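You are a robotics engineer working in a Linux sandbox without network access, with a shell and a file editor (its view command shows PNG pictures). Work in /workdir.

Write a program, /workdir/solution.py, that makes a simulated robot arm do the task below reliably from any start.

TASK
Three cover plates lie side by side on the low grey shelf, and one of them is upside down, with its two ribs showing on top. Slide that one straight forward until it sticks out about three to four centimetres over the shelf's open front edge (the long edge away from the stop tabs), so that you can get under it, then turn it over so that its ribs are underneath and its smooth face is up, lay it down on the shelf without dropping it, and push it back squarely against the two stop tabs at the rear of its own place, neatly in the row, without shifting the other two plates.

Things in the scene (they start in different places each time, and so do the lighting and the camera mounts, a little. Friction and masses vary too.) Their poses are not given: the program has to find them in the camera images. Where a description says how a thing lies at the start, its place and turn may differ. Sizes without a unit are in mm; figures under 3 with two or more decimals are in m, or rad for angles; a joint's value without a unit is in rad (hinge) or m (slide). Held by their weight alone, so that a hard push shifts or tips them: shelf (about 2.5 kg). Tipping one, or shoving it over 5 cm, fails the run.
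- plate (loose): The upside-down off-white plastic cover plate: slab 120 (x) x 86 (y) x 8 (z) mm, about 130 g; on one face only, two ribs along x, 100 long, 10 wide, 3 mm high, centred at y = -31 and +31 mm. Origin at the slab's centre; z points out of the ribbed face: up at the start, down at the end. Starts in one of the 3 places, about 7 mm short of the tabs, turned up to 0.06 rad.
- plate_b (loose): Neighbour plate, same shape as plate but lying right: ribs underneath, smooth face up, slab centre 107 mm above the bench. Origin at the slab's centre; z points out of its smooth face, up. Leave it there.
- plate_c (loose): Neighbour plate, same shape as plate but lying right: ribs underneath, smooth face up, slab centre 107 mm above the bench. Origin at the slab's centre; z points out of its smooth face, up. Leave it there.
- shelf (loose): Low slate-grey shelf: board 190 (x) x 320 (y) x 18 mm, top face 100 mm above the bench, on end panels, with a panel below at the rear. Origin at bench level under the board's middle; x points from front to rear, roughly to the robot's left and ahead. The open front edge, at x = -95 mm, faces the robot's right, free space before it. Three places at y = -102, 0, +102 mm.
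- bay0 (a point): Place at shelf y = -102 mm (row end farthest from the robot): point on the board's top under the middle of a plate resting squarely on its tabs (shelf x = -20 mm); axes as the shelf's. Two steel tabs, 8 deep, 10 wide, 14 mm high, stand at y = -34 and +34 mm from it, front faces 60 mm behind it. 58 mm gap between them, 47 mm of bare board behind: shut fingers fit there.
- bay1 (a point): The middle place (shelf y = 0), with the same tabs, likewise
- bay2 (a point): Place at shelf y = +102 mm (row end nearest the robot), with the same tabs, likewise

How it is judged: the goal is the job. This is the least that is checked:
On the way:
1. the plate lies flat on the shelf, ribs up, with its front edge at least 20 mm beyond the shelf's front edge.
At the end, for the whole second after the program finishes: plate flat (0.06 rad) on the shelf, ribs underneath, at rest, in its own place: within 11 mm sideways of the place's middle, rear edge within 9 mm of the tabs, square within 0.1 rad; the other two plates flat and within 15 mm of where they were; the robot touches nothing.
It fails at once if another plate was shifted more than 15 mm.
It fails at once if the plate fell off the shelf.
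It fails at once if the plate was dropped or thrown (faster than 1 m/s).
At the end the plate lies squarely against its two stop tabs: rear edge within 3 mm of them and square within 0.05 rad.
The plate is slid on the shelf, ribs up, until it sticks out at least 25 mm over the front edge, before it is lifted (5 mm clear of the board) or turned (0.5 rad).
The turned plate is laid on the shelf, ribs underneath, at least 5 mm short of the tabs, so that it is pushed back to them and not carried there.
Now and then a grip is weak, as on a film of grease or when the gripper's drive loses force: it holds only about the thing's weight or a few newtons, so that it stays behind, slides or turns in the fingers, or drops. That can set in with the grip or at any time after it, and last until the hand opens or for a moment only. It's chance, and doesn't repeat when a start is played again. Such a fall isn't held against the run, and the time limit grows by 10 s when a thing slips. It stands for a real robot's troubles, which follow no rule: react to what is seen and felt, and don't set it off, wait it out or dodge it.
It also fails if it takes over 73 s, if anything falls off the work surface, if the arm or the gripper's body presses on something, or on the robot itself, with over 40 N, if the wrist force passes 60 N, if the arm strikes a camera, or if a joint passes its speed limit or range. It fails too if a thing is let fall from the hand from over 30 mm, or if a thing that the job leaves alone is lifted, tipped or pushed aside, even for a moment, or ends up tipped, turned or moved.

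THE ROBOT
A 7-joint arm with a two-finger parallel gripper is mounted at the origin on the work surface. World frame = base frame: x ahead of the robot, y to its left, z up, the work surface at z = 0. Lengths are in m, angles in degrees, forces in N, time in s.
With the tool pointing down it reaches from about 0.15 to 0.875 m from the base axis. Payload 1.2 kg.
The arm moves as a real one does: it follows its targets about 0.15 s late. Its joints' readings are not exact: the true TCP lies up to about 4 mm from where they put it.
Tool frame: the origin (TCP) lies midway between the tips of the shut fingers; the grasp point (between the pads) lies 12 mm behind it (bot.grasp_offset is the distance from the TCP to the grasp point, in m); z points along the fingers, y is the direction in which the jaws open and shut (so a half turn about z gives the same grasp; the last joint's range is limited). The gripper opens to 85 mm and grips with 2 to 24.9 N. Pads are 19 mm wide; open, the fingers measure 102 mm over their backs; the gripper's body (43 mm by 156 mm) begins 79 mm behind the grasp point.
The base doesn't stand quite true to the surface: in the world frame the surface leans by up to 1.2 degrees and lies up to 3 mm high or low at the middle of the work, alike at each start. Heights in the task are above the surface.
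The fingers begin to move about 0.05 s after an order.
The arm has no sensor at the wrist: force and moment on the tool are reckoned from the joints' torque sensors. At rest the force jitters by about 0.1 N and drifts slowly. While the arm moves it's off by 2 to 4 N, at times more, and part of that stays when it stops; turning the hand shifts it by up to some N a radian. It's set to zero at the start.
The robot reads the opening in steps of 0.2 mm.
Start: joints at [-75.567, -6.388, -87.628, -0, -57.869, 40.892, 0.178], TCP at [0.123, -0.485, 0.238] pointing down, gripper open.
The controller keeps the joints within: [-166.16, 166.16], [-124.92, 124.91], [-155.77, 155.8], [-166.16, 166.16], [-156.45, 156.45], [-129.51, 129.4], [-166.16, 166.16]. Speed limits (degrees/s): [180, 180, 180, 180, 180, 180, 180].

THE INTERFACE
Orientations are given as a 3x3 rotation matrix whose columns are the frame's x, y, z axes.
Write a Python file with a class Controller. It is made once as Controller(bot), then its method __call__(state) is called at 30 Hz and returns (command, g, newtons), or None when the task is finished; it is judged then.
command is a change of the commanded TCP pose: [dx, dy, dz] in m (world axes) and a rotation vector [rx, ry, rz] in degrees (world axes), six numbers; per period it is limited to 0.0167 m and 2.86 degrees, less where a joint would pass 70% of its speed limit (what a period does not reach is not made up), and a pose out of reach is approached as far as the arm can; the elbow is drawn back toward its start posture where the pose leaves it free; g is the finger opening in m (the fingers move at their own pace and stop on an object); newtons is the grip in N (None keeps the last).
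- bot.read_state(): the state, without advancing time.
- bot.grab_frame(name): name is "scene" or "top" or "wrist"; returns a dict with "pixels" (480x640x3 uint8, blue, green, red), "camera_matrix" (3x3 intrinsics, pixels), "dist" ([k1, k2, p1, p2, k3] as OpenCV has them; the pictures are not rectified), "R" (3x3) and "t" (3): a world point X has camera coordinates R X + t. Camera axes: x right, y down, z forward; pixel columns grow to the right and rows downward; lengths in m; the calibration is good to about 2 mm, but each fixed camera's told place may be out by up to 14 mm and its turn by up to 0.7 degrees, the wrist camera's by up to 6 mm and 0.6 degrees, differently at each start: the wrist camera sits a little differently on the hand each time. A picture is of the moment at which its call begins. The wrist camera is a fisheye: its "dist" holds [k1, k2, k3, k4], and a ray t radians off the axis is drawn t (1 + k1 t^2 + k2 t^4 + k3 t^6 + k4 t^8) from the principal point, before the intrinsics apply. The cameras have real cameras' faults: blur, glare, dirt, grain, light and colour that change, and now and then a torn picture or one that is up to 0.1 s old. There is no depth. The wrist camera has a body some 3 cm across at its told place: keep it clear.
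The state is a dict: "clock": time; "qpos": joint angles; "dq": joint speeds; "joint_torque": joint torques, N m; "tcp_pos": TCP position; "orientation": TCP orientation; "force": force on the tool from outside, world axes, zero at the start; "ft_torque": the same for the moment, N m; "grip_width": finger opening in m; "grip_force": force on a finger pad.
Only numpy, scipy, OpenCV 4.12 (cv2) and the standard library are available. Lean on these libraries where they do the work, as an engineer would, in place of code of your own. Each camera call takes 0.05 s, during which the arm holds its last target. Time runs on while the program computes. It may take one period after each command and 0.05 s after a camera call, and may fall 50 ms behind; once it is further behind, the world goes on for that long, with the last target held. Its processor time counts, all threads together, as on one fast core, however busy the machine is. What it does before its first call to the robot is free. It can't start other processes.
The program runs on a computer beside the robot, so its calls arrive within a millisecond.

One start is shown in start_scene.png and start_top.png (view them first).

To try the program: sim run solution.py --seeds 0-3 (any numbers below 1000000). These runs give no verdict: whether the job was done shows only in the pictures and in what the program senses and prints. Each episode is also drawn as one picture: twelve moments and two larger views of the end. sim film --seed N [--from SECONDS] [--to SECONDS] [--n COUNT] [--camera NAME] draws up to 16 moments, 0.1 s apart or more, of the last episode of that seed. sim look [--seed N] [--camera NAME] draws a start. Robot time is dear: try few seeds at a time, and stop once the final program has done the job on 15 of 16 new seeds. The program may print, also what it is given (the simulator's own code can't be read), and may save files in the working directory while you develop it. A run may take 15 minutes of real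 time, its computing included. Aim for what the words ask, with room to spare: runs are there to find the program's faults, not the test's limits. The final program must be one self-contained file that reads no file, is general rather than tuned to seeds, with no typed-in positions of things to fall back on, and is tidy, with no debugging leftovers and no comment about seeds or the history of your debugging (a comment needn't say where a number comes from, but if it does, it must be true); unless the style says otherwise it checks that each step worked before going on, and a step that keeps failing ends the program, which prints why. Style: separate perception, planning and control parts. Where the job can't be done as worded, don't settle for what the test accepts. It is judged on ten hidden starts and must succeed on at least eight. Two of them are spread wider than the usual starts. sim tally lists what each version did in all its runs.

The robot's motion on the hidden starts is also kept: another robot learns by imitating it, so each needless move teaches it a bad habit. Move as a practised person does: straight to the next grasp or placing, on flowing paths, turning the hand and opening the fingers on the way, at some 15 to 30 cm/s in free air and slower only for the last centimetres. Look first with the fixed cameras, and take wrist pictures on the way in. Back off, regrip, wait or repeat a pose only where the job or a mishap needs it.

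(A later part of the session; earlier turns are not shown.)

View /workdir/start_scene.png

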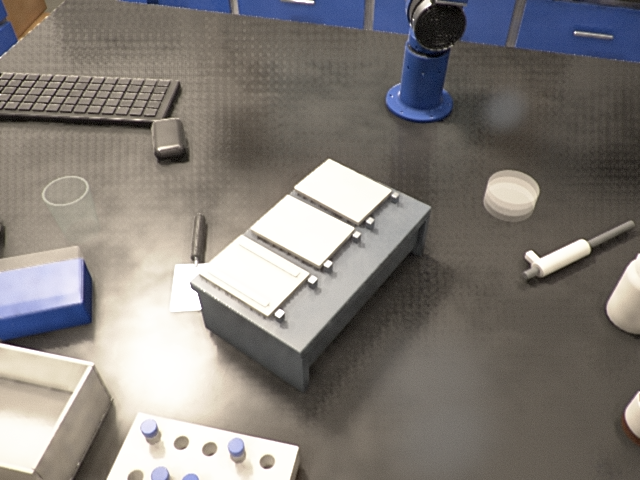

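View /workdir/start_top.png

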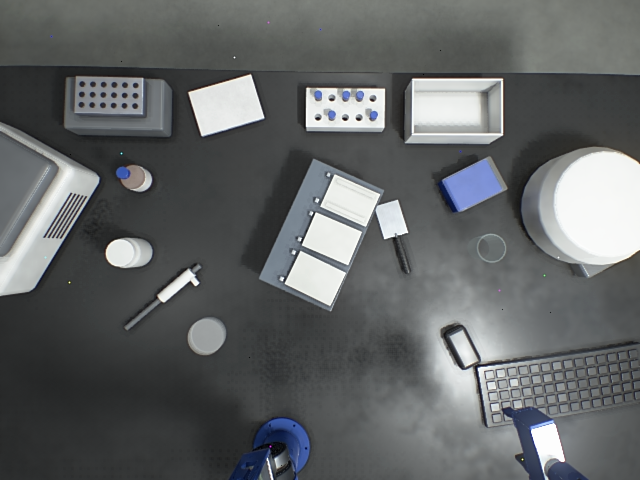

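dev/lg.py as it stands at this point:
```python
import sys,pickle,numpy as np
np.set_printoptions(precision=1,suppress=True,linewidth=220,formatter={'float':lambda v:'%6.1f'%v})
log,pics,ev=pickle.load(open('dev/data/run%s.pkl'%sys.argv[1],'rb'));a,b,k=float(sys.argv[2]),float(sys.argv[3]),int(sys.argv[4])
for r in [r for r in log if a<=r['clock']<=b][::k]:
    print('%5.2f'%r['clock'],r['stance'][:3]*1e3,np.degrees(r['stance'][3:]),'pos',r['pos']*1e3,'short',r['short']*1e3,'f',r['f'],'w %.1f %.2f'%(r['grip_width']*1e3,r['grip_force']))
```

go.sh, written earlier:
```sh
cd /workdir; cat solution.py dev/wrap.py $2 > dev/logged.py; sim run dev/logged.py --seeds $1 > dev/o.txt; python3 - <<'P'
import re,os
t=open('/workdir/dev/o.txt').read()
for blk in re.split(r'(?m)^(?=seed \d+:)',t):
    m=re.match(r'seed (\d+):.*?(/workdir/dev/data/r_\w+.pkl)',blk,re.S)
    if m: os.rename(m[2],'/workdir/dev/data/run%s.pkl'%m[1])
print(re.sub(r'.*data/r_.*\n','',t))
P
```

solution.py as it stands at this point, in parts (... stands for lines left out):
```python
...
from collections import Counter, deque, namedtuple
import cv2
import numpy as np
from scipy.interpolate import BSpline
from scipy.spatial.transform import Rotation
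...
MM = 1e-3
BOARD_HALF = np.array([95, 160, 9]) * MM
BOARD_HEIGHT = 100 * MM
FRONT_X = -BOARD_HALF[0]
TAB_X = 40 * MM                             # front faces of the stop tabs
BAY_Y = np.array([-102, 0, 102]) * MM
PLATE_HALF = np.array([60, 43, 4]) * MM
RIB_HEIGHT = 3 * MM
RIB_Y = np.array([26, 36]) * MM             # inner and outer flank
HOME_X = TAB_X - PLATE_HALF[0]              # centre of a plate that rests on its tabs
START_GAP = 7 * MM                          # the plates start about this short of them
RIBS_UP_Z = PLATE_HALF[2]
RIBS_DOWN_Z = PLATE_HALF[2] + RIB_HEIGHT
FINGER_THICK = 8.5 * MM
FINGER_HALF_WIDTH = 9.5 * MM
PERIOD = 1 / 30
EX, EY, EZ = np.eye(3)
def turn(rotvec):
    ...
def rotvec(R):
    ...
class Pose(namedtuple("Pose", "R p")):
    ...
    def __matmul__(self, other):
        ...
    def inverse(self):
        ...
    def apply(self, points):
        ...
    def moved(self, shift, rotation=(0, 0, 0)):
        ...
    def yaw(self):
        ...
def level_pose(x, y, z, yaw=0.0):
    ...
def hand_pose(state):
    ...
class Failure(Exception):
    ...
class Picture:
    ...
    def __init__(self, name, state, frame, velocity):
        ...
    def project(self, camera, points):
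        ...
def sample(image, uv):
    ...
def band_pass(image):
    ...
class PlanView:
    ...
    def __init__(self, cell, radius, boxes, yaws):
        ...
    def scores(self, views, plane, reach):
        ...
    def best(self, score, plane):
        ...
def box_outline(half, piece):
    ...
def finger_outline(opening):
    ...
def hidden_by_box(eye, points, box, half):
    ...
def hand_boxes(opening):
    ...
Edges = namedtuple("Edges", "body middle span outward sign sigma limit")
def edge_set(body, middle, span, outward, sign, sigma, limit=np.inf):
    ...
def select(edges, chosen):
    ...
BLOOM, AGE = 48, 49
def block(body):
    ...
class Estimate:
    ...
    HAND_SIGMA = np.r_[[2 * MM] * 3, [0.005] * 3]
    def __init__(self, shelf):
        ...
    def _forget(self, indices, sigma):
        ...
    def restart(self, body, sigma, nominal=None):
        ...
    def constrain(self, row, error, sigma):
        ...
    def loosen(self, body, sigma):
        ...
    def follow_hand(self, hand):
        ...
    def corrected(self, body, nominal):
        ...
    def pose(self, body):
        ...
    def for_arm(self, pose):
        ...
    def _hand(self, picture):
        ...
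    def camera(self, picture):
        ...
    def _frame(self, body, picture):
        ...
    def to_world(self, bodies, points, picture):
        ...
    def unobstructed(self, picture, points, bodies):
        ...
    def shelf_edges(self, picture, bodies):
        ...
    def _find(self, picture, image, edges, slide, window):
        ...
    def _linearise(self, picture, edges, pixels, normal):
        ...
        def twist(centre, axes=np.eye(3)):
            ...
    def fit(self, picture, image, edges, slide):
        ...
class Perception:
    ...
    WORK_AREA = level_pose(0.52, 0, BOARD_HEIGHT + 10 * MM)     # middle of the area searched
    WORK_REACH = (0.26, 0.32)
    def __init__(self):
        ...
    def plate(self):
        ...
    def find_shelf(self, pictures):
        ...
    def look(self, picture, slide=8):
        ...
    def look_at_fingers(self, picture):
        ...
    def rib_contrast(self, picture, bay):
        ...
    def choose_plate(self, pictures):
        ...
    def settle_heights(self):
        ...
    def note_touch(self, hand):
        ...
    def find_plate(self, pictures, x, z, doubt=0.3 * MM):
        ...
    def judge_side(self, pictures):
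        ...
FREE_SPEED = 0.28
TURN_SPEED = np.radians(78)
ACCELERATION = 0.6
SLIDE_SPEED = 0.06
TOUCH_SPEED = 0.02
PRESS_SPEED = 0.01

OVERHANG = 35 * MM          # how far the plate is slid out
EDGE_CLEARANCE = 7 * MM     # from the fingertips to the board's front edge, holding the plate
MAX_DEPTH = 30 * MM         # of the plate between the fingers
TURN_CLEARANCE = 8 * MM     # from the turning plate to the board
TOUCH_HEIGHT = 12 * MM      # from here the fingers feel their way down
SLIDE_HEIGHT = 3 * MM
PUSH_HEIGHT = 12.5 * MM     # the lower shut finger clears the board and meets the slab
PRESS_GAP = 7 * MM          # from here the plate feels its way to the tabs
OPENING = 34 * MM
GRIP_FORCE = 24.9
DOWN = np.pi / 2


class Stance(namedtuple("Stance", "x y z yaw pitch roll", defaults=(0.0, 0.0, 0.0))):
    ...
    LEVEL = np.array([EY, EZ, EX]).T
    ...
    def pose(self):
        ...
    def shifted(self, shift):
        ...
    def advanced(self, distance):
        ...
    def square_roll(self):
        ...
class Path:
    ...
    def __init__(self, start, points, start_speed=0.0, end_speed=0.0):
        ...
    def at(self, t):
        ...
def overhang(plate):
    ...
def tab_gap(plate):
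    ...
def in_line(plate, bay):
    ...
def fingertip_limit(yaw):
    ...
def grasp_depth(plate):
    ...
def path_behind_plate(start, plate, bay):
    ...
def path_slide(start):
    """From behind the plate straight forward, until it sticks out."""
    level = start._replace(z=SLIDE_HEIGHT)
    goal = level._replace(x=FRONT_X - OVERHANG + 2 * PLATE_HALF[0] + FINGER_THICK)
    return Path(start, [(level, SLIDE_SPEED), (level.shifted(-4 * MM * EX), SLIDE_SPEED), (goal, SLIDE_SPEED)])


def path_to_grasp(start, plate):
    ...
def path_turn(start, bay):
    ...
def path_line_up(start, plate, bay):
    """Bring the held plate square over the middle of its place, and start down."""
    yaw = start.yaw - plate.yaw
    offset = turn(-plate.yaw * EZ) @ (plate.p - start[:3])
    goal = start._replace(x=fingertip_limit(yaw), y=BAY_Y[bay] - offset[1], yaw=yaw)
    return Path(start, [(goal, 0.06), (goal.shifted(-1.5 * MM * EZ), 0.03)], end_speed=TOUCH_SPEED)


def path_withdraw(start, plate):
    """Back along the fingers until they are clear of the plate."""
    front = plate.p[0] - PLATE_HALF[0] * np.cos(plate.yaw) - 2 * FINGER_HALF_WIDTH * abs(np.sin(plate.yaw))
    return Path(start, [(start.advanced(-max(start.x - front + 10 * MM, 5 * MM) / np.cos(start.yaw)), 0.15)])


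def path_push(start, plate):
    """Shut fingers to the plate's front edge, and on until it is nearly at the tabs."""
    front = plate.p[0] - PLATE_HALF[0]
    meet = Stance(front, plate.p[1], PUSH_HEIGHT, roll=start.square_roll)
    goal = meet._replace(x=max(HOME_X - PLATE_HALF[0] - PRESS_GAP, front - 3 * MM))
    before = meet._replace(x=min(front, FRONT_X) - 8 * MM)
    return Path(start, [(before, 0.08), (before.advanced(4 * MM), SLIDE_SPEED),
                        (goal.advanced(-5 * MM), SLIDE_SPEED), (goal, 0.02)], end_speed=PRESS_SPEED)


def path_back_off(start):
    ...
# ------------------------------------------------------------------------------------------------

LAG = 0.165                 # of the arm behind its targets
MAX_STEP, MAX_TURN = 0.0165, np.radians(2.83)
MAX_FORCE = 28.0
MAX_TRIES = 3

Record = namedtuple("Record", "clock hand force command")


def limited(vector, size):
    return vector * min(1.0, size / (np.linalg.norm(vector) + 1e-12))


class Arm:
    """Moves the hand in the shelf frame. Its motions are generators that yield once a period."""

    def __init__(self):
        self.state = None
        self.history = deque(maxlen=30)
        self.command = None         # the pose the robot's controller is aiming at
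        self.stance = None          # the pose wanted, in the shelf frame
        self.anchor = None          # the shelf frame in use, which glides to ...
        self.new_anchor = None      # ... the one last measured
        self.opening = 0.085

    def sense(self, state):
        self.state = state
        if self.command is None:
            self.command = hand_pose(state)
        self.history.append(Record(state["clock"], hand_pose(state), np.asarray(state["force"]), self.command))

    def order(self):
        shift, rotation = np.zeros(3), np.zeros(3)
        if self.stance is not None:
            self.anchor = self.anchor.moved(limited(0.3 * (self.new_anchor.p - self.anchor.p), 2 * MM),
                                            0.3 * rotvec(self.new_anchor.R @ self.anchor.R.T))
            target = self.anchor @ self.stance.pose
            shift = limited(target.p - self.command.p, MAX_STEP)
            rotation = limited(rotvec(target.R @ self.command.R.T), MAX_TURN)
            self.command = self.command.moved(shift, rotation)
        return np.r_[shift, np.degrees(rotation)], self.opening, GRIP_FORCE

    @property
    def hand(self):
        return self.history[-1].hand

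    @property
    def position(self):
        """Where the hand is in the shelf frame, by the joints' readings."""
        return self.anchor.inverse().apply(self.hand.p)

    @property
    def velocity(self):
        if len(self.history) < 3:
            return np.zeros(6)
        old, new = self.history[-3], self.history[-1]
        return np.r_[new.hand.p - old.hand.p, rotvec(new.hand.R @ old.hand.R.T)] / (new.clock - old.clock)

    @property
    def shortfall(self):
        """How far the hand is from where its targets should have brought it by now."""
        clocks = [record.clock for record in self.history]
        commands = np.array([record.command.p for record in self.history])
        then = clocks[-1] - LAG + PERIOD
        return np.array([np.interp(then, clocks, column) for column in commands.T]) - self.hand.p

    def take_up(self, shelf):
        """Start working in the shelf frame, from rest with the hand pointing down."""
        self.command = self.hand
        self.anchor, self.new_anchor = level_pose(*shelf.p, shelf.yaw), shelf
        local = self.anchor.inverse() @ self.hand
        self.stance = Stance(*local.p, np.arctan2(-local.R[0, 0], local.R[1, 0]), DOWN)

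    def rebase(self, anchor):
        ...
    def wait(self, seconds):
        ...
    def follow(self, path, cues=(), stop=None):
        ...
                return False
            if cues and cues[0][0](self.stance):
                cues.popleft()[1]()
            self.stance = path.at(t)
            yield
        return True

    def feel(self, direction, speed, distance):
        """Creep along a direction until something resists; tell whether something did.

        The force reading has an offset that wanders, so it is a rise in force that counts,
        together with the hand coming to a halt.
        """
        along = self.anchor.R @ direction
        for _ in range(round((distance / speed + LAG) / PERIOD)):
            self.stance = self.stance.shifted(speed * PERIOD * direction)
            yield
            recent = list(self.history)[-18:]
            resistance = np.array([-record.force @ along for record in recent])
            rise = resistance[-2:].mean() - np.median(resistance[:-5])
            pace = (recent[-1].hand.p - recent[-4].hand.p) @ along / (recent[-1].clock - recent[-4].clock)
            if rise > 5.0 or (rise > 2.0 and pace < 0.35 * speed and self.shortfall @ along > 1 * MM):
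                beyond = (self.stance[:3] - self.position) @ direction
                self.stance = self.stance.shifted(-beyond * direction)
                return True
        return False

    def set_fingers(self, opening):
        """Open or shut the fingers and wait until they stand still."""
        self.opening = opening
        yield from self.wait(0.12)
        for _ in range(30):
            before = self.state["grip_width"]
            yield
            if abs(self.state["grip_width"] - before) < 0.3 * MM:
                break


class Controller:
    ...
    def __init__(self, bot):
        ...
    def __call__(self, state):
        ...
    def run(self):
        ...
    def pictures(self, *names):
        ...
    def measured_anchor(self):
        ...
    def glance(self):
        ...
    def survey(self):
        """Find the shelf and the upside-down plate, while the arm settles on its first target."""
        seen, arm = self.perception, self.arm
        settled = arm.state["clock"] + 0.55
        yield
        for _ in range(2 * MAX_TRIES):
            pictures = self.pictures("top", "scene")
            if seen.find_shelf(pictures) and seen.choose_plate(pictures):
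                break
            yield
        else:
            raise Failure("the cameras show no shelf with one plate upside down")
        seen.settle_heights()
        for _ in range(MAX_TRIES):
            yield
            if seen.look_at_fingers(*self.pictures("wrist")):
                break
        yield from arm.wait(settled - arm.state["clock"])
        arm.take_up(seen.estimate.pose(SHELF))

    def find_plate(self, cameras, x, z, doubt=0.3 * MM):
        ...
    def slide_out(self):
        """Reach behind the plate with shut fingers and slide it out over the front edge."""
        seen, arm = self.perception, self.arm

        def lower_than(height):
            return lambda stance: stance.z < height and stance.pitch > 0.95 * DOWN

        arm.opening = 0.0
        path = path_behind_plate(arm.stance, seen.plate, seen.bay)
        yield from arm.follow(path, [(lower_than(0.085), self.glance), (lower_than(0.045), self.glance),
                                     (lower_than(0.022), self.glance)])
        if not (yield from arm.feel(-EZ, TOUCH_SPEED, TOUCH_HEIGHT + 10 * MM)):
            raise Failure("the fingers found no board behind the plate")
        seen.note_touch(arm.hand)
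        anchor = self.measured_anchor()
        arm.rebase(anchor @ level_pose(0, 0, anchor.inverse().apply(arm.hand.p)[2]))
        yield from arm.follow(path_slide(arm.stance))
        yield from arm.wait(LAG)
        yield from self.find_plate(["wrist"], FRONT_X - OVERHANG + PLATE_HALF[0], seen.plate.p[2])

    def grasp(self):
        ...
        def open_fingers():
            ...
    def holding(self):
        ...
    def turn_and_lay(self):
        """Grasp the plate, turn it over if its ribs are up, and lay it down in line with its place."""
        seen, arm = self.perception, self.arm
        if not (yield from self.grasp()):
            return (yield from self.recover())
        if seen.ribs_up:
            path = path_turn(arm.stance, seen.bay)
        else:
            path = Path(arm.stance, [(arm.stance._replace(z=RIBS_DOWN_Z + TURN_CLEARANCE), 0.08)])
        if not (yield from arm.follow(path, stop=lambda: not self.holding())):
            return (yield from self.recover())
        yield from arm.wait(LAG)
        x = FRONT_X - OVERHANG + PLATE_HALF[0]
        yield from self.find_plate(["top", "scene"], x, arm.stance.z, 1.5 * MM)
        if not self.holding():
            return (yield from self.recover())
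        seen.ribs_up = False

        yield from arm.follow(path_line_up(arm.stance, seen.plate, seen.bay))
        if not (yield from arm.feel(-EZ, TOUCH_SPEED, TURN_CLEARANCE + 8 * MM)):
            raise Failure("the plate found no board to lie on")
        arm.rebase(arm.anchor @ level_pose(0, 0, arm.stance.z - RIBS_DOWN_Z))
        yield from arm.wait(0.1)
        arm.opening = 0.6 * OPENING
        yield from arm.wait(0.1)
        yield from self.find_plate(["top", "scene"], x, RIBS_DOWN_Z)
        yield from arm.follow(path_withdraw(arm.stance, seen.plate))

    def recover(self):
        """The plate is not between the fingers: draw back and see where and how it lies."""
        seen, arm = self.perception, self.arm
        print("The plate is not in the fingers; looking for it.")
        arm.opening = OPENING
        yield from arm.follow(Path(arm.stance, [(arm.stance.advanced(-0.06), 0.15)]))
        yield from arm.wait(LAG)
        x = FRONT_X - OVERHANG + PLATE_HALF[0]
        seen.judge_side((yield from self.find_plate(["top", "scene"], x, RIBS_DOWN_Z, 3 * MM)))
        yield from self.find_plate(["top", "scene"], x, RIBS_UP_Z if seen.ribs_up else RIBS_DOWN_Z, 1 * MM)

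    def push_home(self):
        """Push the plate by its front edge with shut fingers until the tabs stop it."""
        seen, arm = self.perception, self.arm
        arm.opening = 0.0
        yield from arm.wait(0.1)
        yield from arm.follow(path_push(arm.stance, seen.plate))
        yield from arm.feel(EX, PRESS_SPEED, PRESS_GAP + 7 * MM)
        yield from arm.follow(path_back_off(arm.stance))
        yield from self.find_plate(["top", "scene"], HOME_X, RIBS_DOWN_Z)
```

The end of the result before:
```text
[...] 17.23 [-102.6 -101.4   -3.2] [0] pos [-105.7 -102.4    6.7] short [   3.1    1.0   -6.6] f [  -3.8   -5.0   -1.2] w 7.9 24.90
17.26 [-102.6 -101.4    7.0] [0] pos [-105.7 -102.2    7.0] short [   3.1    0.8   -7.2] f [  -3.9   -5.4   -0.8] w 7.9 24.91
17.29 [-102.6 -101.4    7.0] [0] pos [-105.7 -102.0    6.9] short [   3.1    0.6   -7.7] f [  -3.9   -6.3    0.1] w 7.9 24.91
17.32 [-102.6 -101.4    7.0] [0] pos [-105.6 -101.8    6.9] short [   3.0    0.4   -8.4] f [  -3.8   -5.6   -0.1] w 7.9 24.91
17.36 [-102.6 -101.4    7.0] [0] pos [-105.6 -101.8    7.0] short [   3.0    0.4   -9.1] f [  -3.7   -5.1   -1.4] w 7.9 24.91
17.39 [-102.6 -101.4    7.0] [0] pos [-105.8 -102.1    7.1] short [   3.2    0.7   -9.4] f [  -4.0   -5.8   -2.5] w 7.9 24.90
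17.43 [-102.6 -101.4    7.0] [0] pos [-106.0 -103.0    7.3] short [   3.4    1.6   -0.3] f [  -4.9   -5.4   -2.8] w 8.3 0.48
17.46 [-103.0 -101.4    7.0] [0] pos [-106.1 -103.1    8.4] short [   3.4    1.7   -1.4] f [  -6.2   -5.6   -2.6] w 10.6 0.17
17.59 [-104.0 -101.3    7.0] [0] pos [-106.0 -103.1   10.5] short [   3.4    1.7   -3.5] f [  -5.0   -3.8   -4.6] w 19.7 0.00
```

```bash
cd /workdir; cat > dev/ed.py <<'E'
s=open('/workdir/solution.py').read()
def rep(a,b):
    global s
    assert s.count(a)==1,(s.count(a),a)
    s=s.replace(a,b)
def between(a,b,new):
    global s
    assert s.count(a)==1,a
    i=s.index(a); j=s.index(b,i) if b else len(s); s=s[:i]+new+s[j:]
def save(): open('/workdir/solution.py','w').write(s)
E
cd dev; python3 - <<'E'
from ed import *
rep('''        shift, rotation = np.zeros(3), np.zeros(3)
        if self.stance is not None:
''','''        if self.stance is None:
            # The controller takes up its first target, a few mm from where the joints read,
            # only when it is told to move.
            shift, rotation = 0.02 * MM * EZ, np.zeros(3)
        else:
''')
between('    def feel(self','    def set_fingers','''    def feel(self, direction, speed, distance):
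        """Creep along a direction until something resists; tell whether something did.

        Shut fingers sense that finely themselves. Otherwise it takes the hand coming to a halt
        and a rise in the wrist force, whose offset wanders.
        """
        along = self.anchor.R @ direction
        for _ in range(round((distance / speed + LAG) / PERIOD)):
            self.stance = self.stance.shifted(speed * PERIOD * direction)
            yield
            recent = list(self.history)[-18:]
            pad = np.array([record.pad_force for record in recent])
            pressed = self.state["grip_width"] < 2 * MM and (
                pad[-1] > 1.5 or pad[-3:].min() > 1.5 * np.median(pad[:-5]) + 0.12)
            resistance = np.array([-record.force @ along for record in recent])
            rise = resistance[-2:].mean() - np.median(resistance[:-5])
            pace = (recent[-1].hand.p - recent[-4].hand.p) @ along / (recent[-1].clock - recent[-4].clock)
            halted = pace < 0.35 * speed and self.shortfall @ along > (1 * MM if rise > 2.0 else 3.5 * MM)
            if pressed or halted or rise > 6.0:
                beyond = (self.stance[:3] - self.position) @ direction
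                self.stance = self.stance.shifted(-beyond * direction)
                return True
        return False

''')
rep('"clock hand force command"','"clock hand force pad_force command"')
rep('''        self.history.append(Record(state["clock"], hand_pose(state), np.asarray(state["force"]), self.command))''','''        self.history.append(Record(state["clock"], hand_pose(state), np.asarray(state["force"]),
                                   state["grip_force"], self.command))''')
between('def path_withdraw','def path_push','''def path_withdraw(start):
    """Back along the fingers until they are clear of the plate."""
    distance = MAX_DEPTH + 9 * MM + 2 * FINGER_HALF_WIDTH * abs(np.sin(start.yaw))
    return Path(start, [(start.advanced(-distance), 0.15)])


''')
rep('''        yield from arm.wait(0.1)
        arm.opening = 0.6 * OPENING
        yield from arm.wait(0.1)
        yield from self.find_plate(["top", "scene"], x, RIBS_DOWN_Z)
        yield from arm.follow(path_withdraw(arm.stance, seen.plate))
''','''        arm.opening = 0.6 * OPENING
        yield from arm.wait(0.06)
        yield from arm.follow(path_withdraw(arm.stance))
        arm.opening = 0.0
        yield
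        yield from self.find_plate(["top", "scene"], x, RIBS_DOWN_Z)
''')
rep('''        arm.opening = 0.0
        yield from arm.wait(0.1)
        yield from arm.follow(path_push''','''        if arm.opening > 0:
            yield from arm.set_fingers(0.0)
        yield from arm.follow(path_push''')
rep("TURN_CLEARANCE = 8 * MM     #","TURN_CLEARANCE = 10 * MM    #")
rep("PRESS_GAP = 7","PRESS_GAP = 5")
save()
E
cd ..; bash dev/go.sh 1-3
```

```text
seed 1: ran (26.25 s)
  peaks (forces smoothed over 0.04 s; joint_speed as a share of its limit): {'wrist_N': 6.0, 'joint_speed': 0.46}
  printed:
     0.03 shelf [568.7 -96.2  98.3] 56.6 bay 1 [ 0.   5.4 -0.1] [-7.3 -1.   7.   1.1] [-8.6 -1.8  4.   1.8] [-7.3  0.8  7.  -0.3]
     3.02   look wrist 57 v 0.25 age -0.015 mount [-3.1 -3.5 -0.7] bay [ 575.4 -101.6   97.9]
     3.50   look wrist 53 v 0.10 age -0.011 mount [-3.  -3.2 -0.6] bay [ 571.9 -104.6   98.4]
     3.82   look wrist 52 v 0.09 age -0.003 mount [-3.  -3.1 -0.5] bay [ 571.  -104.9   99.1]
     5.07 feel True [44.9 -3.2  2.2]
     6.20   look wrist 42 v 0.01 age -0.004 mount [-3.4 -3.1 -1.7] bay [ 571.8 -105.   100.7]
     6.20 plate True [-32.9  -0.2   3.9   0.6] overhang 17.9
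     6.20   look wrist 41 v 0.01 age -0.003 mount [-3.4 -3.1 -1.7] bay [ 571.8 -105.   100.8]
     6.33   look wrist 41 v 0.00 age 0.000 mount [-3.4 -3.1 -1.6] bay [ 571.8 -105.   100.8]
     6.42   look wrist 41 v 0.00 age 0.004 mount [-3.3 -3.1 -1.6] bay [ 571.8 -105.   100.8]
     9.03 feel True [20.7 -1.4  0.3]
     9.77   look wrist 43 v 0.01 age 0.001 mount [-3.4 -3.1 -1.8] bay [ 571.9 -105.   100.9]
     9.77 plate True [-42.5  -1.6   3.9  -0.3] overhang 27.5
     9.77   look wrist 43 v 0.01 age -0.001 mount [-3.4 -3.1 -1.8] bay [ 571.9 -105.   100.9]
     9.90   look wrist 43 v 0.00 age 0.001 mount [-3.4 -3.1 -1.8] bay [ 571.9 -105.   100.9]
     9.98   look wrist 43 v 0.00 age -0.001 mount [-3.4 -3.1 -1.8] bay [ 571.9 -105.   100.9]
    12.70 feel True [11.  -2.8  0.1]
    13.27   look wrist 43 v 0.03 age 0.001 mount [-3.4 -3.1 -1.8] bay [ 571.9 -105.   101. ]
    13.27 plate True [-50.9  -2.8   3.9  -0.9] overhang 35.9
    14.58   look wrist 67 v 0.17 age 0.001 mount [-3.5 -3.  -1.5] bay [ 571.4 -105.1   99. ]
    16.17 grasp True w 7.9 f 24.8 [-2.9 -1.5  3.9] [-0.8 -0.7 -2.8] [ -63.6   34.9 -100.9   69.7  -60.1   49.7  -48.6]
    19.13 plate True [-51.3  -1.6  21.5  -0. ] overhang 36.3
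    19.40 feel True [-105.1   -0.4   22. ]
    20.03 plate True [-89.2  -1.9   7.2   0.1] overhang 74.2
    23.60 feel False [-75.7  -3.1  17.5]
    24.27 plate False [ 0.4 -2.2  7.1  9. ] overhang -16.1
    24.40 plate False [ 0.3 -1.6  7.1  9. ] overhang -16.1
    24.53 plate False [ 0.4 -0.9  7.   8.5] overhang -16.1
    24.67 plate False [ 1.5 -1.1  7.1  7.7] overhang -17.0
    Giving up: the plate is not to be seen lying flat near its place.
    24.80 end [-7.2 -1.5  7.2  1.2] [-0.7 -0.9  7.1  8.5] [-7.5  0.7  7.2 -0.3] shelf [ 571.3 -104.6   99.3]
seed 2: ran (26.21 s, 0.06 s of it while the program computed)
  peaks (forces smoothed over 0.04 s; joint_speed as a share of its limit): {'wrist_N': 5.2, 'joint_speed': 0.48}
  printed:
     0.03 shelf [513.7   6.   99.5] 53.3 bay 0 [ 5.6 -0.6 -0.2] [-8.9  0.2  4.  -2.6] [-8.3  1.7  7.   0.7] [-9.1  1.7  7.  -1. ]
     3.21   look wrist 35 v 0.24 age -0.022 mount [-4.5  0.8 -2.2] bay [600.1 -58.3  98.9]
     3.69   look wrist 30 v 0.11 age -0.016 mount [-4.5  1.1 -2.1] bay [596.2 -62.   99.4]
     4.04   look wrist 29 v 0.09 age -0.001 mount [-4.5  1.  -2. ] bay [595.3 -62.4 100. ]
     5.22 feel True [  45.  -103.3    2.7]
     6.36   look wrist 18 v 0.01 age 0.004 mount [-5.   1.1 -3.3] bay [596.2 -63.  102. ]
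     6.36 plate True [-28.6  -0.5   4.   -1.3] overhang 13.6
     6.36   look wrist 20 v 0.01 age 0.003 mount [-5.   1.1 -3.3] bay [596.2 -63.1 101.9]
     6.49   look wrist 18 v 0.01 age -0.004 mount [-5.   1.1 -3.3] bay [596.2 -63.1 101.9]
     6.58   look wrist 20 v 0.00 age -0.001 mount [-5.   1.1 -3.3] bay [596.1 -63.2 101.9]
     9.19 feel True [  25.1 -103.8    0.4]
     9.99   look wrist 19 v 0.01 age -0.001 mount [-5.1  1.1 -3.5] bay [596.2 -63.1 102. ]
     9.99 plate True [-42.7  -1.8   4.   -1.2] overhang 27.7
     9.99   look wrist 18 v 0.01 age -0.001 mount [-5.1  1.1 -3.5] bay [596.2 -63.2 102. ]
    10.12   look wrist 19 v 0.00 age 0.002 mount [-5.   1.1 -3.5] bay [596.2 -63.2 102. ]
    10.21   look wrist 19 v 0.00 age 0.001 mount [-5.   1.1 -3.5] bay [596.2 -63.3 102. ]
    12.93 feel True [  11.1 -105.2    0.2]
    13.49   look wrist 18 v 0.01 age -0.001 mount [-5.   1.1 -3.6] bay [596.2 -63.3 102. ]
    13.49 plate True [-52.7  -3.    4.   -1.4] overhang 37.7
    14.81   look wrist 32 v 0.18 age 0.000 mount [-5.5  1.  -3.2] bay [595.9 -62.9  99.6]
    16.39 grasp True w 7.9 f 24.8 [-2.8 -1.4  3.3] [-0.7 -1.2 -2.5] [ -60.4   30.4 -108.5   73.9  -59.4   45.   -50.1]
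    19.36 plate True [-52.5  -2.3  20.8   0.2] overhang 37.5
    19.62 feel True [-105.1 -103.2   22.3]
    20.26 plate True [-90.5  -1.6   7.2  -1.2] overhang 75.5
    23.86 feel False [ -75.7 -104.9   17.5]
    24.52 plate False [  7.9 -13.2   7.   -3.6] overhang -23.1
    24.66 plate True [  8.4 -12.9   7.   -3.7] overhang -23.5
    Giving up: the step slide_out did not work in 3 tries.
    24.66 end [  8.4 -12.8   6.9  -4.1] [-8.3  1.9  6.9  0.7] [-8.9  1.7  7.  -1.1] shelf [514.1  -1.6 101. ]
seed 3: ran (26.74 s, 0.06 s of it while the program computed)
  peaks (forces smoothed over 0.04 s; joint_speed as a share of its limit): {'wrist_N': 6.2, 'joint_speed': 0.57}
  printed:
     0.03 shelf [589.7  64.5 100. ] 63.7 bay 2 [-0.4  0.   5.7] [-9.2 -1.4  7.   0. ] [-10.8   0.2   7.    1.5] [-9.2  1.5  4.  -2.3]
     3.41   look wrist 75 v 0.24 age -0.018 mount [0.1 0.7 0.2] bay [502.9 113.  101.6]
     3.96   look wrist 70 v 0.10 age -0.008 mount [0.2 1.3 0.2] bay [499.7 108.5 101.7]
     4.28   look wrist 68 v 0.09 age -0.000 mount [0.3 1.3 0.3] bay [499.1 108.2 102.5]
     5.46 feel True [ 44.4 102.5   2.4]
     6.59   look wrist 57 v 0.01 age -0.004 mount [-0.2  1.3 -1. ] bay [499.7 108.4 104.2]
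     6.59 plate True [-23.4   0.6   3.9  -0.8] overhang 8.4
     6.59   look wrist 57 v 0.01 age -0.004 mount [-0.2  1.3 -1. ] bay [499.7 108.3 104.2]
     6.72   look wrist 57 v 0.00 age -0.004 mount [-0.2  1.3 -1. ] bay [499.6 108.3 104.2]
     6.81   look wrist 57 v 0.00 age -0.002 mount [-0.1  1.3 -1. ] bay [499.6 108.3 104.2]
     9.43 feel True [ 30.  101.7   0.4]
    10.29   look wrist 58 v 0.01 age 0.002 mount [-0.2  1.4 -1.2] bay [499.6 108.2 104.4]
    10.29 plate True [-34.4  -0.8   3.8  -0.2] overhang 19.4
    10.29   look wrist 58 v 0.01 age -0.000 mount [-0.2  1.4 -1.1] bay [499.6 108.2 104.4]
    10.43   look wrist 58 v 0.00 age 0.000 mount [-0.2  1.4 -1.1] bay [499.6 108.2 104.4]
    10.51   look wrist 58 v 0.00 age -0.004 mount [-0.2  1.4 -1.1] bay [499.5 108.2 104.4]
    13.19 feel True [ 19.  100.3   0.1]
    13.89   look wrist 56 v 0.01 age 0.003 mount [-0.2  1.4 -1.1] bay [499.5 108.2 104.4]
    13.89 plate True [-47.8  -2.5   3.7   0.8] overhang 32.8
    15.21   look wrist 88 v 0.15 age 0.009 mount [-0.7  1.2 -0.5] bay [498.4 107.  101.9]
    16.73 grasp True w 7.9 f 24.8 [-2.5 -0.6  3.4] [-2.1 -2.4 -3.2] [ -54.8   19.  -124.6   67.8  -62.    44.3  -56.4]
    19.69 plate True [-48.6  -3.5  20.   -0.2] overhang 33.6
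    19.99 feel True [-105.6  101.9   21.2]
    20.62 plate True [-85.3   0.    7.2  -1.5] overhang 70.3
    24.09 feel False [-75.8 101.2  17.5]
    24.76 plate False [-15.3  14.8   7.1  -1. ] overhang 0.3
    24.89 plate False [-16.2  15.3   7.2  -1.2] overhang 1.2
    25.02 plate False [-13.7  15.1   7.1  -0.9] overhang -1.4
    25.16 plate False [-13.5  15.2   7.1  -0.8] overhang -1.5
    Giving up: the plate is not to be seen lying flat near its place.
    25.29 end [-8.2 -1.9  7.5 -0. ] [-10.   -0.    7.2   1.5] [-15.4  15.2   7.2  -0.6] shelf [590.5  61.6 102.3]
seed 1 drawn, picture: /workdir/pics/film_17_1.png
seed 2 drawn, picture: /workdir/pics/film_17_2.png
seed 3 drawn, picture: /workdir/pics/film_17_3.png
3 run
```

```bash
cd /workdir; python3 - <<'E'
import pickle,numpy as np
np.set_printoptions(precision=2,suppress=True,linewidth=200)
from scipy.spatial.transform import Rotation as Ro
for s in (0,1):
  log,pics,ev=pickle.load(open('dev/data/run%d.pkl'%s,'rb'))
  print([(t,p['hand'][1]*1e3) for t,p in pics[:3]])
  for r in log[:24:2]+log[24:120:8]: print(r['clock'],r['tcp_pos']*1e3,r['qpos'],r['short']*1e3)
E
```

```text
[(0.0333, array([ 123.84, -481.34,  233.78])), (0.0333, array([ 123.88, -481.37,  233.82])), (0.225, array([ 123.83, -481.34,  233.78]))]
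0.575 [ 123.86 -481.34  233.79] [-75.39  -6.18 -87.88   0.   -58.2   40.75   0.17] [-0.03  0.06  0.02]
0.6417 [ 123.89 -481.4   233.79] [-75.39  -6.19 -87.89  -0.   -58.19  40.74   0.17] [-0.01  0.11  0.02]
0.7083 [ 124.39 -481.68  233.66] [-75.34  -6.35 -88.07  -0.   -58.13  40.54   0.26] [0.01 0.64 0.06]
0.775 [ 125.22 -480.79  232.96] [-75.22  -6.54 -88.32  -0.   -58.1   40.41   0.43] [ 3.36 -0.88 -2.34]
0.8417 [ 127.75 -478.81  232.26] [-74.79  -6.76 -88.6   -0.11 -58.1   40.31   0.73] [ 5.1  -1.35 -3.25]
0.9083 [ 133.77 -475.82  231.86] [-74.16  -7.05 -88.9    0.05 -58.09  40.2    0.99] [ 4.    0.46 -3.75]
0.975 [ 139.45 -470.93  231.53] [-73.32  -7.52 -89.35  -0.01 -58.23  40.06   1.42] [ 1.96  0.86 -3.96]
1.0417 [ 148.62 -463.34  231.15] [-72.1   -8.17 -89.94   0.08 -58.47  39.88   2.05] [ 2.69  1.16 -4.25]
1.1083 [ 159.32 -454.11  230.7 ] [-70.56  -8.95 -90.64   0.09 -58.76  39.66   2.87] [ 2.67  1.42 -4.47]
1.175 [ 171.66 -443.36  230.12] [-68.75  -9.79 -91.4    0.12 -59.08  39.42   3.84] [ 2.99  1.58 -4.62]
1.2417 [ 184.94 -431.69  229.48] [-66.75 -10.63 -92.16   0.14 -59.4   39.18   4.9 ] [ 3.67  1.64 -4.78]
1.3083 [ 198.7  -419.56  228.78] [-64.61 -11.43 -92.87   0.16 -59.7   38.94   6.05] [ 3.94  1.73 -4.89]
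1.375 [ 212.85 -407.08  228.02] [-62.36 -12.14 -93.53   0.17 -59.96  38.73   7.27] [ 3.72  1.93 -4.95]
1.6417 [ 269.86 -356.21  224.71] [-52.88 -13.99 -95.35   0.24 -60.61  38.07  12.5 ] [ 1.66  2.44 -5.02]
1.9083 [ 323.61 -305.8   221.89] [-43.45 -14.23 -95.85   0.29 -60.59  37.83  18.07] [ 1.52  0.77 -5.84]
2.175 [ 375.76 -255.59  215.04] [-34.32 -12.69 -95.41   0.32 -59.78  37.74  23.33] [ 1.95 -1.89 -2.95]
2.4417 [ 429.47 -207.77  210.69] [-25.93  -9.51 -93.34   0.35 -58.33  37.89  27.9 ] [ 2.33 -1.7  -3.02]
2.7083 [ 481.71 -160.47  205.82] [-18.55  -5.09 -90.11   0.36 -56.43  38.54  31.54] [ 2.62 -2.1  -3.14]
2.975 [ 532.55 -114.41  200.07] [-12.25   0.22 -85.9    0.38 -54.25  39.56  34.19] [ 2.84 -2.49 -3.26]
3.2417 [581.2  -70.31 192.74] [ -7.01   6.09 -80.96   0.38 -51.92  40.92  35.94] [ 3.   -2.84 -3.37]
3.5583 [627.14 -32.85 183.6 ] [ -3.14  12.07 -75.69   0.44 -49.48  42.35  36.61] [ 3.21 -2.08 -3.73]
3.875 [645.84 -20.94 157.95] [ -1.99  14.95 -75.31   0.43 -47.89  41.17  36.67] [ 2.03  1.5  -9.68]
4.1917 [643.72 -20.56 131.67] [ -1.99  15.37 -77.7    0.47 -47.16  39.17  36.74] [ 2.54  1.16 -6.53]
4.4583 [643.43 -20.9  121.1 ] [ -2.03  15.59 -78.6    0.49 -46.82  38.32  36.78] [ 2.83  1.38 -5.4 ]
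[(0.0333, array([ 123.83, -481.34,  233.77])), (0.0333, array([ 123.87, -481.36,  233.82])), (0.1667, array([ 123.89, -481.3 ,  233.82]))]
0.55 [ 123.88 -481.33  233.83] [-75.39  -6.18 -87.88   0.   -58.17  40.79   0.17] [-0.04  0.07 -0.03]
0.6167 [ 123.99 -481.88  234.09] [-75.4   -6.2  -87.89   0.   -58.09  40.78   0.17] [ 0.35  0.47 -0.3 ]
0.6833 [ 124.58 -482.97  235.28] [-75.38  -6.42 -87.98   0.02 -57.98  40.58   0.17] [ 1.01  1.51 -1.6 ]
0.75 [ 125.68 -482.08  234.75] [-75.31  -6.62 -88.23   0.12 -57.97  40.41   0.2 ] [ 3.55  0.21 -4.71]
0.8167 [ 127.05 -480.06  233.49] [-75.15  -6.82 -88.54   0.18 -57.97  40.34   0.31] [ 5.47 -1.21 -5.35]
0.8833 [ 130.97 -477.48  232.47] [-74.63  -7.11 -88.9    0.17 -58.01  40.14   0.51] [ 5.73 -0.71 -5.36]
0.95 [ 138.51 -471.87  231.6 ] [-73.75  -7.57 -89.4    0.34 -58.17  39.97   0.8 ] [ 2.93  0.85 -5.15]
1.0167 [ 147.11 -464.23  230.81] [-72.54  -8.22 -90.03   0.36 -58.42  39.78   1.24] [ 3.35  0.77 -5.1 ]
1.0833 [ 157.89 -455.04  230.15] [-71.02  -9.   -90.75   0.39 -58.7   39.54   1.85] [ 3.43  1.12 -5.19]
1.15 [ 170.2  -444.29  229.45] [-69.22  -9.85 -91.53   0.42 -59.02  39.28   2.6 ] [ 3.69  1.28 -5.3 ]
1.2167 [ 183.5  -432.61  228.7 ] [-67.22 -10.71 -92.31   0.45 -59.34  39.02   3.46] [ 4.22  1.35 -5.44]
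1.2833 [ 197.25 -420.48  227.9 ] [-65.1  -11.52 -93.06   0.47 -59.64  38.77   4.38] [ 4.51  1.44 -5.55]
1.35 [ 211.42 -407.99  227.05] [-62.85 -12.25 -93.74   0.48 -59.9   38.54   5.34] [ 4.27  1.69 -5.61]
1.6167 [ 268.3  -356.96  223.3 ] [-53.39 -14.19 -95.67   0.55 -60.55  37.83   9.58] [ 2.15  2.3  -5.67]
1.8833 [ 322.12 -306.88  219.85] [-43.95 -14.5  -96.3    0.58 -60.55  37.43  14.15] [ 1.93  1.04 -6.37]
2.15 [ 373.39 -256.34  212.56] [-34.82 -13.06 -96.     0.59 -59.73  37.4   18.44] [ 2.01 -2.38 -3.65]
2.4167 [ 426.38 -208.9   207.39] [-26.44  -9.99 -94.12   0.6  -58.27  37.47  22.07] [ 2.49 -2.36 -3.67]
2.6833 [ 477.72 -162.32  201.47] [-19.08  -5.69 -91.14   0.6  -56.38  37.96  24.8 ] [ 2.78 -2.76 -3.79]
2.95 [ 527.55 -117.67  194.04] [-12.86  -0.58 -87.34   0.6  -54.21  38.64  26.57] [ 2.78 -2.63 -3.9 ]
3.2667 [577.53 -78.76 182.91] [ -8.02   5.39 -82.77   0.58 -51.67  39.46  27.37] [ 1.95 -1.73 -4.22]
3.5833 [603.55 -65.73 156.76] [ -6.39   9.01 -81.93   0.48 -49.63  38.27  27.42] [ 1.97  1.79 -8.81]
3.9 [599.14 -68.08 130.14] [ -6.64   9.47 -84.35   0.45 -48.92  36.5   27.32] [ 2.69  0.45 -6.45]
4.1667 [598.46 -69.16 119.63] [ -6.75   9.62 -85.35   0.45 -48.58  35.55  27.31] [ 3.12  1.09 -5.51]
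4.4333 [598.44 -69.3  113.5 ] [ -6.76   9.79 -85.85   0.45 -48.37  35.04  27.31] [ 3.18  1.26 -5.16]
```

```bash
cd /workdir/dev; python3 - <<'E'
from ed import *
between('    def order(self):','    @property\n    def hand','''    def order(self):
        shift, rotation = np.zeros(3), np.zeros(3)
        if self.stance is not None:
            if self.calibrating:
                self.offset -= 0.12 * self.tracking_error
            self.anchor = self.anchor.moved(limited(0.3 * (self.new_anchor.p - self.anchor.p), 2 * MM),
                                            0.3 * rotvec(self.new_anchor.R @ self.anchor.R.T))
            target = (self.anchor @ self.stance.pose).moved(-self.offset[:3], -self.offset[3:])
            shift = limited(target.p - self.command.p, MAX_STEP)
            rotation = limited(rotvec(target.R @ self.command.R.T), MAX_TURN)
            self.command = self.command.moved(shift, rotation)
        return np.r_[shift, np.degrees(rotation)], self.opening, GRIP_FORCE

''')
between('    @property\n    def shortfall','    def take_up','''    @property
    def tracking_error(self):
        """Shift and turn from the hand to where its targets should have brought it by now."""
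        clocks = [record.clock for record in self.history]
        index = np.interp(clocks[-1] - LAG + PERIOD, clocks, range(len(clocks)))
        k = max(min(int(index), len(clocks) - 2), 0)
        before, after = (difference(self.history[i].command, self.hand) for i in (k, k + 1))
        return before + (index - k) * (after - before) + self.offset

''')
rep("return np.r_[new.hand.p - old.hand.p, rotvec(new.hand.R @ old.hand.R.T)] / (new.clock - old.clock)","return difference(new.hand, old.hand) / (new.clock - old.clock)")
rep('''class Arm:''','''def difference(a, b):
    return np.r_[a.p - b.p, rotvec(a.R @ b.R.T)]


class Arm:''')
rep('''        self.command = None         # the pose the robot's controller is aiming at
''','''        self.command = None         # the first reading plus all changes commanded since
        self.offset = np.zeros(6)   # from there to the pose the robot's controller really aims at,
        self.calibrating = False    # which is learnt while this is set
''')
rep("        self.command = self.hand\n","")
rep('''            halted = pace < 0.35 * speed and self.shortfall @ along > (1 * MM if rise > 2.0 else 3.5 * MM)
''','''            behind = self.tracking_error[:3] @ along
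            halted = pace < 0.35 * speed and behind > (1 * MM if rise > 2.0 else 4 * MM)
''')
rep('''"""Find the shelf and the upside-down plate, while the arm settles on its first target."""
        seen, arm = self.perception, self.arm
        settled = arm.state["clock"] + 0.55
        yield
''','''"""Find the shelf and the upside-down plate."""
        seen, arm = self.perception, self.arm
''')
rep('''        yield from arm.wait(settled - arm.state["clock"])
''','')
rep('''        arm.opening = 0.0
        path = path_behind''','''        arm.opening, arm.calibrating = 0.0, True
        path = path_behind''')
rep('''        seen.note_touch(arm.hand)
''','''        arm.calibrating = False
        seen.note_touch(arm.hand)
''')
between('        yield from arm.wait(LAG)\n        x = FRONT_X - OVERHANG + PLATE_HALF[0]\n        yield from self.find_plate(["top", "scene"], x, arm.stance.z','        arm.rebase(arm.anchor @','''        hover = arm.stance.z
        for _ in range(MAX_TRIES):
            yield from arm.wait(LAG)
            yield from self.find_plate(["top", "scene"], SLID_OUT_X, hover, 1.5 * MM)
            if not self.holding():
                return (yield from self.recover())
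            yield from arm.follow(path_line_up(arm.stance, seen.plate, seen.bay))
            touched = yield from arm.feel(-EZ, TOUCH_SPEED, TURN_CLEARANCE + 8 * MM)
            if touched and arm.stance.z < RIBS_DOWN_Z + 6 * MM:
                break
            yield from arm.follow(Path(arm.stance, [(arm.stance._replace(z=hover), 0.08)]))
        else:
            raise Failure("the plate does not come to rest on the board")
        seen.ribs_up = False
''')
rep("        x = FRONT_X - OVERHANG + PLATE_HALF[0]\n","")
s2=s.replace('"scene"], x,','"scene"], SLID_OUT_X,').replace('["wrist"], FRONT_X - OVERHANG + PLATE_HALF[0]','["wrist"], SLID_OUT_X').replace("x=FRONT_X - OVERHANG + 2 * PLATE_HALF[0] + FINGER_THICK","x=SLID_OUT_X + PLATE_HALF[0] + FINGER_THICK").replace("EDGE_CLEARANCE = 7","SLID_OUT_X = FRONT_X - OVERHANG + PLATE_HALF[0]\nEDGE_CLEARANCE = 7")
import ed; ed.s=ed.s.replace('"scene"], x,','"scene"], SLID_OUT_X,').replace('["wrist"], FRONT_X - OVERHANG + PLATE_HALF[0]','["wrist"], SLID_OUT_X').replace("x=FRONT_X - OVERHANG + 2 * PLATE_HALF[0] + FINGER_THICK","x=SLID_OUT_X + PLATE_HALF[0] + FINGER_THICK").replace("EDGE_CLEARANCE = 7","SLID_OUT_X = FRONT_X - OVERHANG + PLATE_HALF[0]\nEDGE_CLEARANCE = 7")
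save()
E
cd ..; sed -i 's/A.shortfall/A.tracking_error[:3]/' dev/wrap.py; grep -n "SLID_OUT_X\|shortfall" solution.py; for s in 1 2 3; do python3 dev/lg.py $s 16 19.4 1 | awk '{print $NF}' | tr '\n' ' '; echo; done; bash dev/go.sh 2
```

```text
565:SLID_OUT_X = FRONT_X - OVERHANG + PLATE_HALF[0]
674:    goal = level._replace(x=SLID_OUT_X + PLATE_HALF[0] + FINGER_THICK)
986:        yield from self.find_plate(["wrist"], SLID_OUT_X, seen.plate.p[2])
1027:            yield from self.find_plate(["top", "scene"], SLID_OUT_X, hover, 1.5 * MM)
1044:        yield from self.find_plate(["top", "scene"], SLID_OUT_X, RIBS_DOWN_Z)
1053:        seen.judge_side((yield from self.find_plate(["top", "scene"], SLID_OUT_X, RIBS_DOWN_Z, 3 * MM)))
1054:        yield from self.find_plate(["top", "scene"], SLID_OUT_X, RIBS_UP_Z if seen.ribs_up else RIBS_DOWN_Z, 1 * MM)
0.32 0.36 25.12 24.85 24.84 24.84 24.84 24.84 24.84 24.84 24.84 24.84 24.84 24.84 24.84 24.84 24.84 24.84 24.84 24.84 24.84 24.84 24.84 24.84 24.84 24.84 24.84 24.84 24.84 24.84 24.84 24.84 24.84 24.84 24.84 24.84 24.84 24.84 24.85 24.85 24.85 24.85 24.85 24.85 24.85 24.85 24.85 24.85 24.85 24.85 24.85 24.85 24.85 24.85 24.85 24.86 24.86 24.86 24.86 24.86 24.86 24.86 24.86 24.86 24.86 24.86 24.86 24.86 24.86 24.86 24.86 24.87 24.87 24.87 24.87 24.87 24.87 24.87 24.87 24.87 24.87 24.87 24.87 24.87 24.87 24.87 24.87 24.87 24.87 24.87 24.87 24.87 24.87 24.87 24.87 24.87 24.87 24.87 24.87 24.87 
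0.00 0.00 0.00 0.00 0.00 0.00 0.42 0.45 24.98 24.83 24.82 24.82 24.82 24.82 24.82 24.82 24.82 24.82 24.82 24.82 24.82 24.82 24.82 24.82 24.82 24.82 24.82 24.82 24.82 24.82 24.82 24.82 24.82 24.82 24.82 24.82 24.82 24.82 24.82 24.82 24.82 24.82 24.82 24.82 24.82 24.82 24.82 24.82 24.82 24.82 24.82 24.83 24.83 24.83 24.83 24.83 24.83 24.83 24.83 24.83 24.83 24.83 24.84 24.84 24.84 24.84 24.84 24.84 24.84 24.84 24.84 24.84 24.84 24.84 24.85 24.85 24.85 24.85 24.85 24.85 24.85 24.85 24.85 24.85 24.85 24.85 24.85 24.85 24.85 24.85 24.85 24.86 24.85 24.85 24.86 24.86 24.86 24.86 24.85 24.86 24.86 
0.00 0.00 0.00 0.00 0.00 0.00 0.00 0.00 0.00 0.00 0.00 0.00 0.00 0.00 0.00 0.00 0.42 0.45 24.80 24.83 24.83 24.83 24.83 24.83 24.83 24.83 24.83 24.83 24.83 24.83 24.83 24.83 24.83 24.83 24.83 24.82 24.82 24.83 24.82 24.82 24.82 24.82 24.82 24.82 24.82 24.82 24.83 24.82 24.83 24.83 24.83 24.83 24.83 24.83 24.83 24.83 24.83 24.83 24.83 24.83 24.83 24.83 24.83 24.83 24.83 24.83 24.84 24.84 24.84 24.84 24.84 24.84 24.84 24.84 24.84 24.85 24.85 24.85 24.85 24.85 24.85 24.85 24.85 24.85 24.85 24.85 24.85 24.86 24.86 24.86 24.86 24.86 24.86 24.86 24.86 24.86 24.86 24.86 24.86 24.86 24.86 24.86 
seed 2: ran (17.02 s)
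  peaks (forces smoothed over 0.04 s; joint_speed as a share of its limit): {'wrist_N': 6.64, 'joint_speed': 0.48}
  printed:
     0.00 shelf [514.3   6.2  99.6] 53.2 bay 0 [ 5.8  0.  -0.3] [-8.7  0.1  4.  -2.5] [-8.4  1.6  7.   0.8] [-9.4  1.6  7.  -0.9]
     2.82   look wrist 34 v 0.24 age -0.023 mount [-4.6  0.9 -2.3] bay [600.2 -58.3  98.6]
     3.30   look wrist 30 v 0.11 age -0.019 mount [-4.5  1.  -2.3] bay [596.4 -62.   99.2]
     3.65   look wrist 25 v 0.10 age -0.000 mount [-4.5  1.  -2.1] bay [595.2 -62.4 100. ]
     4.60 feel True [  47.8 -102.2    2.7]
     5.73   look wrist 20 v 0.01 age -0.000 mount [-5.   1.  -3.4] bay [595.9 -62.9 101.9]
     5.73 plate True [-49.2  -3.2   4.    0.8] overhang 34.2
     7.05   look wrist 35 v 0.17 age 0.004 mount [-5.1  1.  -3.3] bay [595.4 -62.7  99.3]
     8.60 grasp True w 7.9 f 24.9 [ 1.1  0.9 -0.2] [-1.3 -2.6 -0.1] [ -59.5   32.  -106.6   73.   -59.5   46.1  -49.6]
    11.57 plate True [-51.2   1.9  15.3   0.1] overhang 36.2
    12.40 feel True [-101.4 -103.2    7.8]
    13.03 plate True [-50.9  -0.1   6.9   0.1] overhang 35.9
    14.87 feel True [ -81.7 -102.1   12.1]
    15.47 plate True [-1.4  1.3  7.   0.8] overhang -13.6
    Done: the plate lies smooth face up against its tabs.
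    15.47 end [-1.3  1.3  7.   0.9] [-8.5  2.   7.   0.7] [-9.3  1.8  7.  -1. ] shelf [513.9  -1.2 100.7]
seed 2 drawn, picture: /workdir/pics/film_18_2.png
1 run
```

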